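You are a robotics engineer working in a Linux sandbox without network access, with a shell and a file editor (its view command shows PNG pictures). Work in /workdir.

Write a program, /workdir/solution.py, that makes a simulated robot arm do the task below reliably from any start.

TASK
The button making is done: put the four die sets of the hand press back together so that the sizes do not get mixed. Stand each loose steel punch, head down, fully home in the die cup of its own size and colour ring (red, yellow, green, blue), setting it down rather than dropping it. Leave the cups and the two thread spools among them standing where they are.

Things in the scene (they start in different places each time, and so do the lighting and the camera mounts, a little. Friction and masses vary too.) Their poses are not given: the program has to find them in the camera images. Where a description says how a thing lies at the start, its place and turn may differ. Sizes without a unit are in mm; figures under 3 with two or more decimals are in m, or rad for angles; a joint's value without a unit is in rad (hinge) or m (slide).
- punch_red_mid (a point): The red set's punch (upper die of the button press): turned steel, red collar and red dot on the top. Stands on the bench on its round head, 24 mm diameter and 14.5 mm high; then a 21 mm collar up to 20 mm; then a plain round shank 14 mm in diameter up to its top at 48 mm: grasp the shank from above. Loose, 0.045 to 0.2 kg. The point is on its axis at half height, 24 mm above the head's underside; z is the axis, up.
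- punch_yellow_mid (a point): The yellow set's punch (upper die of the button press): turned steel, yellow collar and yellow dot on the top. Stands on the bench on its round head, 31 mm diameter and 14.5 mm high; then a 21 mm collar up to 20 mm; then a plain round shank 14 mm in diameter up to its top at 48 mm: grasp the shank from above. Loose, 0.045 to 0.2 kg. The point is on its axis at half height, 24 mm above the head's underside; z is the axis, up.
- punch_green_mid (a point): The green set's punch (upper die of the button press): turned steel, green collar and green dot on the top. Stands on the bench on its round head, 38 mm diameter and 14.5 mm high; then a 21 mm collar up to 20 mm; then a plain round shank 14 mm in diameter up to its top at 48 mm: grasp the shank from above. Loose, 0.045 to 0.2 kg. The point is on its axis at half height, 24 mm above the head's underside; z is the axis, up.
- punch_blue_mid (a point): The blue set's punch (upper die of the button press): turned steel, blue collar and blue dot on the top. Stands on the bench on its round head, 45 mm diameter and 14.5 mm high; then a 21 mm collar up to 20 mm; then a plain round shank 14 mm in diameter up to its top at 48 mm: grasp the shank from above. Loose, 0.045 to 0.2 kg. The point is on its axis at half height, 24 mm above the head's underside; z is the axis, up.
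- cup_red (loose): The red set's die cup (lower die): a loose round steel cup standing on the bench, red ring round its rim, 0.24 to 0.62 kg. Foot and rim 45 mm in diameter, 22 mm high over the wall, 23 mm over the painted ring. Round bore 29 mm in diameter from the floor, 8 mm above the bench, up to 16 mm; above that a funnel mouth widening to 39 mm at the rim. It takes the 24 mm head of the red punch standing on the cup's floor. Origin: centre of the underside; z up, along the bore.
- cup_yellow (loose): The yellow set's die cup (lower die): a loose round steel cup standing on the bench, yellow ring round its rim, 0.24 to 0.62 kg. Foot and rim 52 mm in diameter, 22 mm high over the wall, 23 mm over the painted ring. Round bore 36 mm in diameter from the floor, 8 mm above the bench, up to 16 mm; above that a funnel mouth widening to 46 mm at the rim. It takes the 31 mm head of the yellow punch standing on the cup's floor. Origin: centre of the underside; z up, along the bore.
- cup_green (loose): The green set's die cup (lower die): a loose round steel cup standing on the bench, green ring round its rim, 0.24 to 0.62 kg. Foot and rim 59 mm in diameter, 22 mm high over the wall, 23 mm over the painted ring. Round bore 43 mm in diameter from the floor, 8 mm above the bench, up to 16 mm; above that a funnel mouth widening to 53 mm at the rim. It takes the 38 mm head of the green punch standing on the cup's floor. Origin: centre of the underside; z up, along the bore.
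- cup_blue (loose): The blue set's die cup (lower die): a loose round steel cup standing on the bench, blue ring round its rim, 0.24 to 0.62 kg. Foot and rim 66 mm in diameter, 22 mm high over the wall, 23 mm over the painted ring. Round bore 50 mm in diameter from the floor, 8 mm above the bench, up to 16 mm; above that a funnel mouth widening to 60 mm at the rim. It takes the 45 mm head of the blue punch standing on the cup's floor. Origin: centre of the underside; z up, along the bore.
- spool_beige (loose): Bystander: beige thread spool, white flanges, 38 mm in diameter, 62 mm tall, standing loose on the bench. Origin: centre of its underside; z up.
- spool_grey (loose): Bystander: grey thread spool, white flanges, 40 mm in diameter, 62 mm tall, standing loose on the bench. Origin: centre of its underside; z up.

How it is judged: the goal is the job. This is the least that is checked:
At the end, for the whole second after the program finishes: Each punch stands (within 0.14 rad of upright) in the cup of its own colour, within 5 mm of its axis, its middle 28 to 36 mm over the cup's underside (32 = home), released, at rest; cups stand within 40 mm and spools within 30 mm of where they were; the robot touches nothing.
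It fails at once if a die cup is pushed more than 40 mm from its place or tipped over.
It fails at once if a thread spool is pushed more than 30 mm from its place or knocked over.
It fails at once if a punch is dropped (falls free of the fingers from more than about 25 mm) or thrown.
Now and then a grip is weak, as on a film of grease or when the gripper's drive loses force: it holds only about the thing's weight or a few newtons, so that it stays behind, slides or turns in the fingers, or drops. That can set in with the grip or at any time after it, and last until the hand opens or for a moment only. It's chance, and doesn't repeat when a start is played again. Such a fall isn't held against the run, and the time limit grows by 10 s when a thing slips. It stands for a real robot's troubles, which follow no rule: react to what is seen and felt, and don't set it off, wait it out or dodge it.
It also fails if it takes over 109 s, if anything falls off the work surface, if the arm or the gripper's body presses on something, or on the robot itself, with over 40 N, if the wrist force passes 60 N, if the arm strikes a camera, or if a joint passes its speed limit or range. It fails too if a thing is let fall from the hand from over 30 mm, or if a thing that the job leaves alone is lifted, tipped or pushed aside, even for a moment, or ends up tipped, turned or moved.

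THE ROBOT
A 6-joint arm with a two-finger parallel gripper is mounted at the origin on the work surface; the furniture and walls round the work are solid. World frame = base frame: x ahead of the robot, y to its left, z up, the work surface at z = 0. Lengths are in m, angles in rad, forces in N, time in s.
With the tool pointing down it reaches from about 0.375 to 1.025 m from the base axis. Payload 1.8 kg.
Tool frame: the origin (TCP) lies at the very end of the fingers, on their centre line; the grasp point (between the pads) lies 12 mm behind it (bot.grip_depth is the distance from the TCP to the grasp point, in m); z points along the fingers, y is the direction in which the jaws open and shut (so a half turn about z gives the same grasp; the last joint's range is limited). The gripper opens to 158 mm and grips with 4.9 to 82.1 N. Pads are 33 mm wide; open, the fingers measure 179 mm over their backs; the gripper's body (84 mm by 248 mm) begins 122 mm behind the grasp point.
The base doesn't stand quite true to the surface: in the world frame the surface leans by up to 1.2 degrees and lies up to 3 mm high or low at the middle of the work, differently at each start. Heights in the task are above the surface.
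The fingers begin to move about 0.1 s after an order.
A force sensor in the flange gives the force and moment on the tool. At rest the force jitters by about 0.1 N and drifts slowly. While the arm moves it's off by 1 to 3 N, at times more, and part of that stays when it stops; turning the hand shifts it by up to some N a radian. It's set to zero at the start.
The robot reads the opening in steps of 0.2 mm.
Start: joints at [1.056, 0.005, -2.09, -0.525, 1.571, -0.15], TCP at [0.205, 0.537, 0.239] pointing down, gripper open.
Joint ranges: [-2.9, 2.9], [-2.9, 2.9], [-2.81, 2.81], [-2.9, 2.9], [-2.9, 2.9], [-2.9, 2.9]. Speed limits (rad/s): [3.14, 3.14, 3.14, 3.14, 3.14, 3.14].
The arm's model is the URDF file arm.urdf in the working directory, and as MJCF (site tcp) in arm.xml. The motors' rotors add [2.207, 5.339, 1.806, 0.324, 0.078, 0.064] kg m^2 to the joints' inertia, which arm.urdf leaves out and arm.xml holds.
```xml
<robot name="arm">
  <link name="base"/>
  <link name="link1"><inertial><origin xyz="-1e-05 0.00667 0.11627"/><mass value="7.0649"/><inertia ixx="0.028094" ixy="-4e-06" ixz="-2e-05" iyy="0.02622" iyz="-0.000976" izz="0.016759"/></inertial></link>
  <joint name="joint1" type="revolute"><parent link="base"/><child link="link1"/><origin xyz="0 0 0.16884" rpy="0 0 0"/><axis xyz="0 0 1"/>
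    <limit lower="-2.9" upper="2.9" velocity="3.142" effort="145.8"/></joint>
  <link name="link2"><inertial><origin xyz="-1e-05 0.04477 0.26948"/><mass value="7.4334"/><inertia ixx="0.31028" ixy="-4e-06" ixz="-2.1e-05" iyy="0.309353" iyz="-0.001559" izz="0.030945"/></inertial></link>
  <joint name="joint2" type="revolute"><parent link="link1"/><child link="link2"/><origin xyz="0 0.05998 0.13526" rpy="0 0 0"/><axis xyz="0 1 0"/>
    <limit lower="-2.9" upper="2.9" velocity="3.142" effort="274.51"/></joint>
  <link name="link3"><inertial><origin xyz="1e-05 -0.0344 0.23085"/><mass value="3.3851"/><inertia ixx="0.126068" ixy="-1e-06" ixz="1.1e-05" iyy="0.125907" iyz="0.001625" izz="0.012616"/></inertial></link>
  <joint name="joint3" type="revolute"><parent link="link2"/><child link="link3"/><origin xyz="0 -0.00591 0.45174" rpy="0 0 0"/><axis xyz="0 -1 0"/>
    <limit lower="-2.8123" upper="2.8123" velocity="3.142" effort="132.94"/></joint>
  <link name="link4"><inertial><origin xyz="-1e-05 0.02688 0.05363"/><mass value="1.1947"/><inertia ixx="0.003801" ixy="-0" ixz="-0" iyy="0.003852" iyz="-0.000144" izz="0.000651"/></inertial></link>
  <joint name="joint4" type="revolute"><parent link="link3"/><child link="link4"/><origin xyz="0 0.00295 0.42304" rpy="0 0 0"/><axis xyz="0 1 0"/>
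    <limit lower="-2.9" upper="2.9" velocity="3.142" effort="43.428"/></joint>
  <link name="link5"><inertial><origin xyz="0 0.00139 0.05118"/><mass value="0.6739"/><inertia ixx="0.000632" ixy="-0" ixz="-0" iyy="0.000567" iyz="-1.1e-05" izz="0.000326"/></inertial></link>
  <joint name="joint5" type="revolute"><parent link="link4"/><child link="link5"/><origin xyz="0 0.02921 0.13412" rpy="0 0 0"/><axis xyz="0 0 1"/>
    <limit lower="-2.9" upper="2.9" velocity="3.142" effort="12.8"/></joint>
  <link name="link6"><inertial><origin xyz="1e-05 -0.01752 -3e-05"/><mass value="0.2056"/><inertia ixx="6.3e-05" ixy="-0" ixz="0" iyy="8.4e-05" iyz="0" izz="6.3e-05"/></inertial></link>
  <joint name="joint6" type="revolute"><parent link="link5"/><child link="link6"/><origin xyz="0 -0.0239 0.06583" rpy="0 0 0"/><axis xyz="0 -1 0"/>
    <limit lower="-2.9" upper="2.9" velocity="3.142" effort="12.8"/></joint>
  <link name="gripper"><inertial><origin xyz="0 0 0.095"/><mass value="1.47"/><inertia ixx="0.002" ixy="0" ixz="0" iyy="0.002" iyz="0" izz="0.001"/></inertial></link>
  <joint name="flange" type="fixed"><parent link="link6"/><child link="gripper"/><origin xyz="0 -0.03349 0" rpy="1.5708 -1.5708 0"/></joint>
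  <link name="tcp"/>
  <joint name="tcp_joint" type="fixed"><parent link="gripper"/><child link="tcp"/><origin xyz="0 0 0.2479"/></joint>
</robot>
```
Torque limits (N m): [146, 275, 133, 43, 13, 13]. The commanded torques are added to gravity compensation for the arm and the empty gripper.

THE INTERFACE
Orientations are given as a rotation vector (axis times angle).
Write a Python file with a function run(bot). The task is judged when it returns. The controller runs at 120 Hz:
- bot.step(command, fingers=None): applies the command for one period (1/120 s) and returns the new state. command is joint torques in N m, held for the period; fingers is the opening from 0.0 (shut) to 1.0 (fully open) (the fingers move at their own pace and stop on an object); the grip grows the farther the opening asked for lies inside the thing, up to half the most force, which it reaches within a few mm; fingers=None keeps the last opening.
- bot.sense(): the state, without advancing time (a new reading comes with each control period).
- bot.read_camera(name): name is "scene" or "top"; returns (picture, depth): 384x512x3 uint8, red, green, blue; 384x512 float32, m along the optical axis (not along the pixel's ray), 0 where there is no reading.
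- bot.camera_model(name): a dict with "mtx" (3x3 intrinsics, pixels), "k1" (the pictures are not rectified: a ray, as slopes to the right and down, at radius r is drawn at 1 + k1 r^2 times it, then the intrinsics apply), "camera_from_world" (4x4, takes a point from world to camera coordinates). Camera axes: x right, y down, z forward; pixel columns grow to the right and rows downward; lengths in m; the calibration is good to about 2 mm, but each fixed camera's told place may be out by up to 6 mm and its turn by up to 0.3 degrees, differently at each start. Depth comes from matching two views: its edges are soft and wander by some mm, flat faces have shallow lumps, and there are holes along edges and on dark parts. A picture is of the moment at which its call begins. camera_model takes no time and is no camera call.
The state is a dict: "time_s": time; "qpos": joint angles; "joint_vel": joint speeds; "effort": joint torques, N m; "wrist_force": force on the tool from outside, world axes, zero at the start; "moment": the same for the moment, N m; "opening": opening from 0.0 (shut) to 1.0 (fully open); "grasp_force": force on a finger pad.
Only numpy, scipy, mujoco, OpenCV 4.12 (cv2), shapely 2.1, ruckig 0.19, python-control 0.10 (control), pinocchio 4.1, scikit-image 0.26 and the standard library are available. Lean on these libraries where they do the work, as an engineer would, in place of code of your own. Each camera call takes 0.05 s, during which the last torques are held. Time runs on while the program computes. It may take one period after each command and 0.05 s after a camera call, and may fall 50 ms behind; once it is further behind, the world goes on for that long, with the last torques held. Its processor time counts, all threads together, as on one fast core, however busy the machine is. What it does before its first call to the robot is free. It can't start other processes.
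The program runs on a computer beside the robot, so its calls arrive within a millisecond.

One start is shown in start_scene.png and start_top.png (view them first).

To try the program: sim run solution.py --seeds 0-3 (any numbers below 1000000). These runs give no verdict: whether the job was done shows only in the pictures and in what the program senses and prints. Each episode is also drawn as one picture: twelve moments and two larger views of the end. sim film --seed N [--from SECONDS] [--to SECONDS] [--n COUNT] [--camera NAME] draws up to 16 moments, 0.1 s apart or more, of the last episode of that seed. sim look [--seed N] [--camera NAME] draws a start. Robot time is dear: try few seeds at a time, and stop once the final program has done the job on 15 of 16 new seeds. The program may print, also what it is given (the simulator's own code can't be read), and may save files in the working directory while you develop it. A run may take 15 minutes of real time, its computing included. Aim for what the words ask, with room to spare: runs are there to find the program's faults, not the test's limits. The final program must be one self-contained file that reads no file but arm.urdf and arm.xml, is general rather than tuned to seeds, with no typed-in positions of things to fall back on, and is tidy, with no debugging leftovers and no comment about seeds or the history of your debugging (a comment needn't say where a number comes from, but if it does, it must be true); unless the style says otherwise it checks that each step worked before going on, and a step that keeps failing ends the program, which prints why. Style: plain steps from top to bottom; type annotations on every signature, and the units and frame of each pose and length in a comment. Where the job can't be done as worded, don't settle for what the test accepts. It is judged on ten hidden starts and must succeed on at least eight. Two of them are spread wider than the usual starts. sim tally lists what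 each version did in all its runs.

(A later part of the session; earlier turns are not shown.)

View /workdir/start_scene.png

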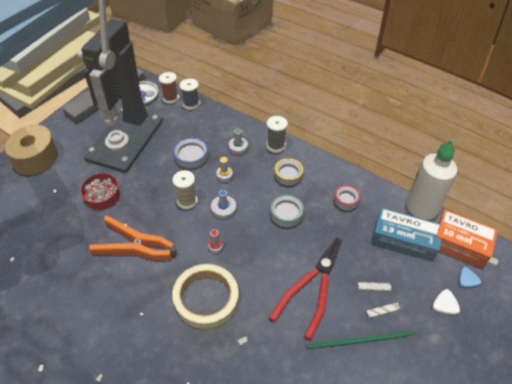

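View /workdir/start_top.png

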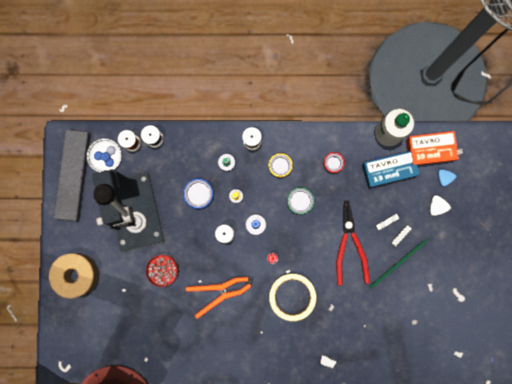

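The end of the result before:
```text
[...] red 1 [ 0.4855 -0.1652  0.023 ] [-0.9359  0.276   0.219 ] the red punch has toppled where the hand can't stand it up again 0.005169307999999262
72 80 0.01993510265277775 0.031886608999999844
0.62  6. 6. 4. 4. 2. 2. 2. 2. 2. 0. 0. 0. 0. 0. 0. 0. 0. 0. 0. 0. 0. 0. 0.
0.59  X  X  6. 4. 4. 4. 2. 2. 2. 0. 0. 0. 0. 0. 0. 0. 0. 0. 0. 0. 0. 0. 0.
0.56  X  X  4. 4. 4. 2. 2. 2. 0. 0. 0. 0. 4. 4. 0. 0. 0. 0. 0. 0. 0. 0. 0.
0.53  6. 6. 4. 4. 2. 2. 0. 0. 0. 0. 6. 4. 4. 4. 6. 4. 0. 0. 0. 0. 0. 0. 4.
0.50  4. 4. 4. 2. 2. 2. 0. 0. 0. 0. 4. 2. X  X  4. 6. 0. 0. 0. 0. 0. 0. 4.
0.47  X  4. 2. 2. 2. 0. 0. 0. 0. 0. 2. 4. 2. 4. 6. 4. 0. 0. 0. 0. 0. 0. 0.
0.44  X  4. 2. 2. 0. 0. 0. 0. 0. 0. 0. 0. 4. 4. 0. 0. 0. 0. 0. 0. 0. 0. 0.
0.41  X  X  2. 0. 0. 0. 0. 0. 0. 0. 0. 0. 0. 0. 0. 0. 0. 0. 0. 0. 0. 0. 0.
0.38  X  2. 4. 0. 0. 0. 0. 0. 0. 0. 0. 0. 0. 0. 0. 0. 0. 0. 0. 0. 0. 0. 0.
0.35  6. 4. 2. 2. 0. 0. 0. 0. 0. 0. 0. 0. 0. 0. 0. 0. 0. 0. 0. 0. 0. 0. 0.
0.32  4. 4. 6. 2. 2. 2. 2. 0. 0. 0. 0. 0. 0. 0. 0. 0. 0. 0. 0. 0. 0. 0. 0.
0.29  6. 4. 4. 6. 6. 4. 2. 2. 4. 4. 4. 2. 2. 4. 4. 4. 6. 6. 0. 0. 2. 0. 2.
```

```bash
cd /workdir; cat > parts/dev_drop.py <<'E'

_home = Scene.is_home; _mv = move_to_cup; _DO = {}
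def is_home(s, c):
    if not _DO: _DO.update({'red': .011, 'blue': .0365} if s.cups['red'].base[0] < .56 else {'yellow': .0295, 'green': .011})
    return c not in _DO or _home(s, c)
Scene.is_home = is_home
def move_to_cup(arm, scene, ob, colour):
    off = _DO[colour]
    if not off: return _mv(arm, scene, ob, colour)
    _DO[colour] = 0
    T = plan_transfer(arm, ob, colour, scene.punches[colour], scene.cups[colour]); take(arm, ob, T.pick, .06)
    P = np.array([arm.pose(q).position for q in T.carry]); n = np.argmax(np.linalg.norm(P[:, :2] - P[-1, :2], axis=1) < off + .002)
    T.carry = T.carry[:max(n + 1, 3)]; carry(arm, scene.bench, T)
    arm.move_straight(arm.pose(arm.target).at_z(T.place.position[2] + 0.0165), .05)
    print('DROP', colour, off); let_go(arm)
E
cat dev.py parts/dev_drop.py > drop.py; sim run drop.py --seeds 1,2 | grep -v -e "cap \[" -e sensed
```

```text
seed 1: ran (23.66 s, 1.64 s of it while the program computed)
  peaks (forces smoothed over 0.04 s; joint_speed as a share of its limit): {'wrist_N': 4.94, 'joint_speed': 0.51}
  printed:
    calib [-3.566 -2.148 -0.608  1.822 -2.531  2.799] [-0.032  0.023  0.126 -0.118 -0.166 -0.029  0.111  0.094]
    grasp 0.013081935647327085 40.8670792914927 [ 0.089 -0.012  0.15 ]
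    DROP red 0.011
      seen [-9.434 -7.33  19.823] [0.79  0.569 0.228] [0.928 0.934 0.938 0.937 0.855 0.913 0.902 0.911] cups moved [0.0, 0.1, 0.0, 0.0]
    standing the red punch up
    stopped: the red punch has toppled where the hand can't stand it up again
    data/r_1799223366878.pkl
seed 2: ran (103.59 s, 4.09 s of it while the program computed)
  peaks (forces smoothed over 0.04 s; joint_speed as a share of its limit): {'wrist_N': 15.01, 'joint_speed': 0.52}
  printed:
    calib [-1.348  0.561 -0.403 -2.877  0.699 -2.172] [-0.022  0.019  0.236 -0.108 -0.341 -0.1    0.14   0.186]
    grasp 0.013081935647327085 41.030488573014736 [ 0.166 -0.068  0.201]
    DROP yellow 0.0295
      seen [ 45.782 -39.342  17.49 ] [ 0.866 -0.466 -0.184] [0.933 0.873 0.889 0.917 0.9   0.886 0.872 0.857] cups moved [0.2, 0.0, 0.1, 0.1]
    standing the yellow punch up
    yellow 20.325 Part(base=array([ 0.472, -0.361,  0.017]), axis=array([ 0.866, -0.466, -0.184]), match=np.float32(0.87288296)) [ 0.471 -0.389  0.038] [-0.783 -0.452 -0.427]
    down [-4.161  3.694  9.949] [ 0.251 -0.219  2.867] 0.03194426146440335 5.475579754274804
    grasp 0.013081935647327085 41.08814948055077 [1.303 1.051 2.923]
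    down [-0.619  1.21   6.967] [ 0.635 -1.125 11.666] 0.013081935647327085 41.05662237619981
      seen [ 61.724 -59.427  -0.657] [0. 0. 1.] [0.933 0.939 0.888 0.917 0.898 0.884 0.873 0.854] cups moved [0.0, 0.0, 0.0, 0.0]
    yellow 37.625 [ 0.488 -0.381 -0.001] [ 0.426 -0.321 -0.   ] [ 0. -0. -1.] [ 0.383 -0.924  0.   ]
    grasp 0.013081935647327085 40.93259867280722 [0.031 0.017 0.058]
    down [ 0.486 -0.278  3.11 ] [ 0.599 -0.686  5.312] 0.013234051178109957 30.115441381931305
      seen [-0.285 -0.416  8.119] [ 0.001 -0.008  1.   ] [0.932 0.924 0.889 0.917 0.898 0.882 0.872 0.855] cups moved [0.0, 0.1, 0.0, 0.0]
    grasp 0.013081935647327085 41.02556297555566 [ 0.246 -0.214  0.231]
    DROP green 0.011
      seen [-0.526 -2.294 26.853] [-0.961 -0.254  0.108] [0.932 0.922 0.825 0.917 0.898 0.883 0.785 0.855] cups moved [0.0, 0.0, 0.3, 0.0]
    standing the green punch up
    green 61.2667 Part(base=array([ 0.379, -0.417,  0.025]), axis=array([-0.961, -0.254,  0.108]), match=np.float32(0.8251787)) [ 0.456 -0.431  0.04 ] [-0.783 -0.452 -0.427]
    grasp 0.013386166708892831 22.952123880386353 [ 0.288  0.405 -0.026]
      seen [ 1.245 -2.025 26.965] [-0.979 -0.203  0.032] [0.933 0.921 0.828 0.917 0.896 0.884 0.793 0.855] cups moved [0.0, 0.0, 0.2, 0.0]
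    standing the green punch up
    green 72.8833 Part(base=array([ 0.381, -0.417,  0.025]), axis=array([-0.979, -0.203,  0.032]), match=np.float32(0.8277261)) [ 0.454 -0.433  0.04 ] [-0.783 -0.452 -0.427]
    down [-1.425 -0.095  0.463] [-0.372 -0.372  0.571] 0.03194426146440335 0.8272417398711696
    grasp 0.013081935647327085 41.09774039835266 [-0.127  0.369  0.538]
    down [-0.825  1.475  8.212] [ 0.898 -1.489  9.524] 0.013081935647327085 40.93319384381175
      seen [87.823 -7.528  0.216] [0. 0. 1.] [0.933 0.922 0.897 0.917 0.9   0.884 0.865 0.855] cups moved [0.0, 0.0, 3.2, 0.0]
    green 90.3917 [ 0.471 -0.424 -0.002] [ 0.383 -0.416 -0.002] [ 0. -0. -1.] [ 0.383 -0.924  0.   ]
    grasp 0.013081935647327085 41.00393123924732 [ 0.191 -0.174  0.299]
    down [-0.446  0.878  6.826] [ 0.743 -1.248  6.256] 0.013081935647327085 41.028576996177435
      seen [-0.704 -0.111  8.091] [-0.004 -0.004  1.   ] [0.932 0.924 0.905 0.917 0.9   0.884 0.86  0.853] cups moved [0.0, 0.0, 0.4, 0.0]
    all four punches are home
    data/r_1799223366876.pkl
seed 1 drawn, picture: /workdir/pics/film_33_1.png
seed 2 drawn, picture: /workdir/pics/film_33_2.png
2 run
```

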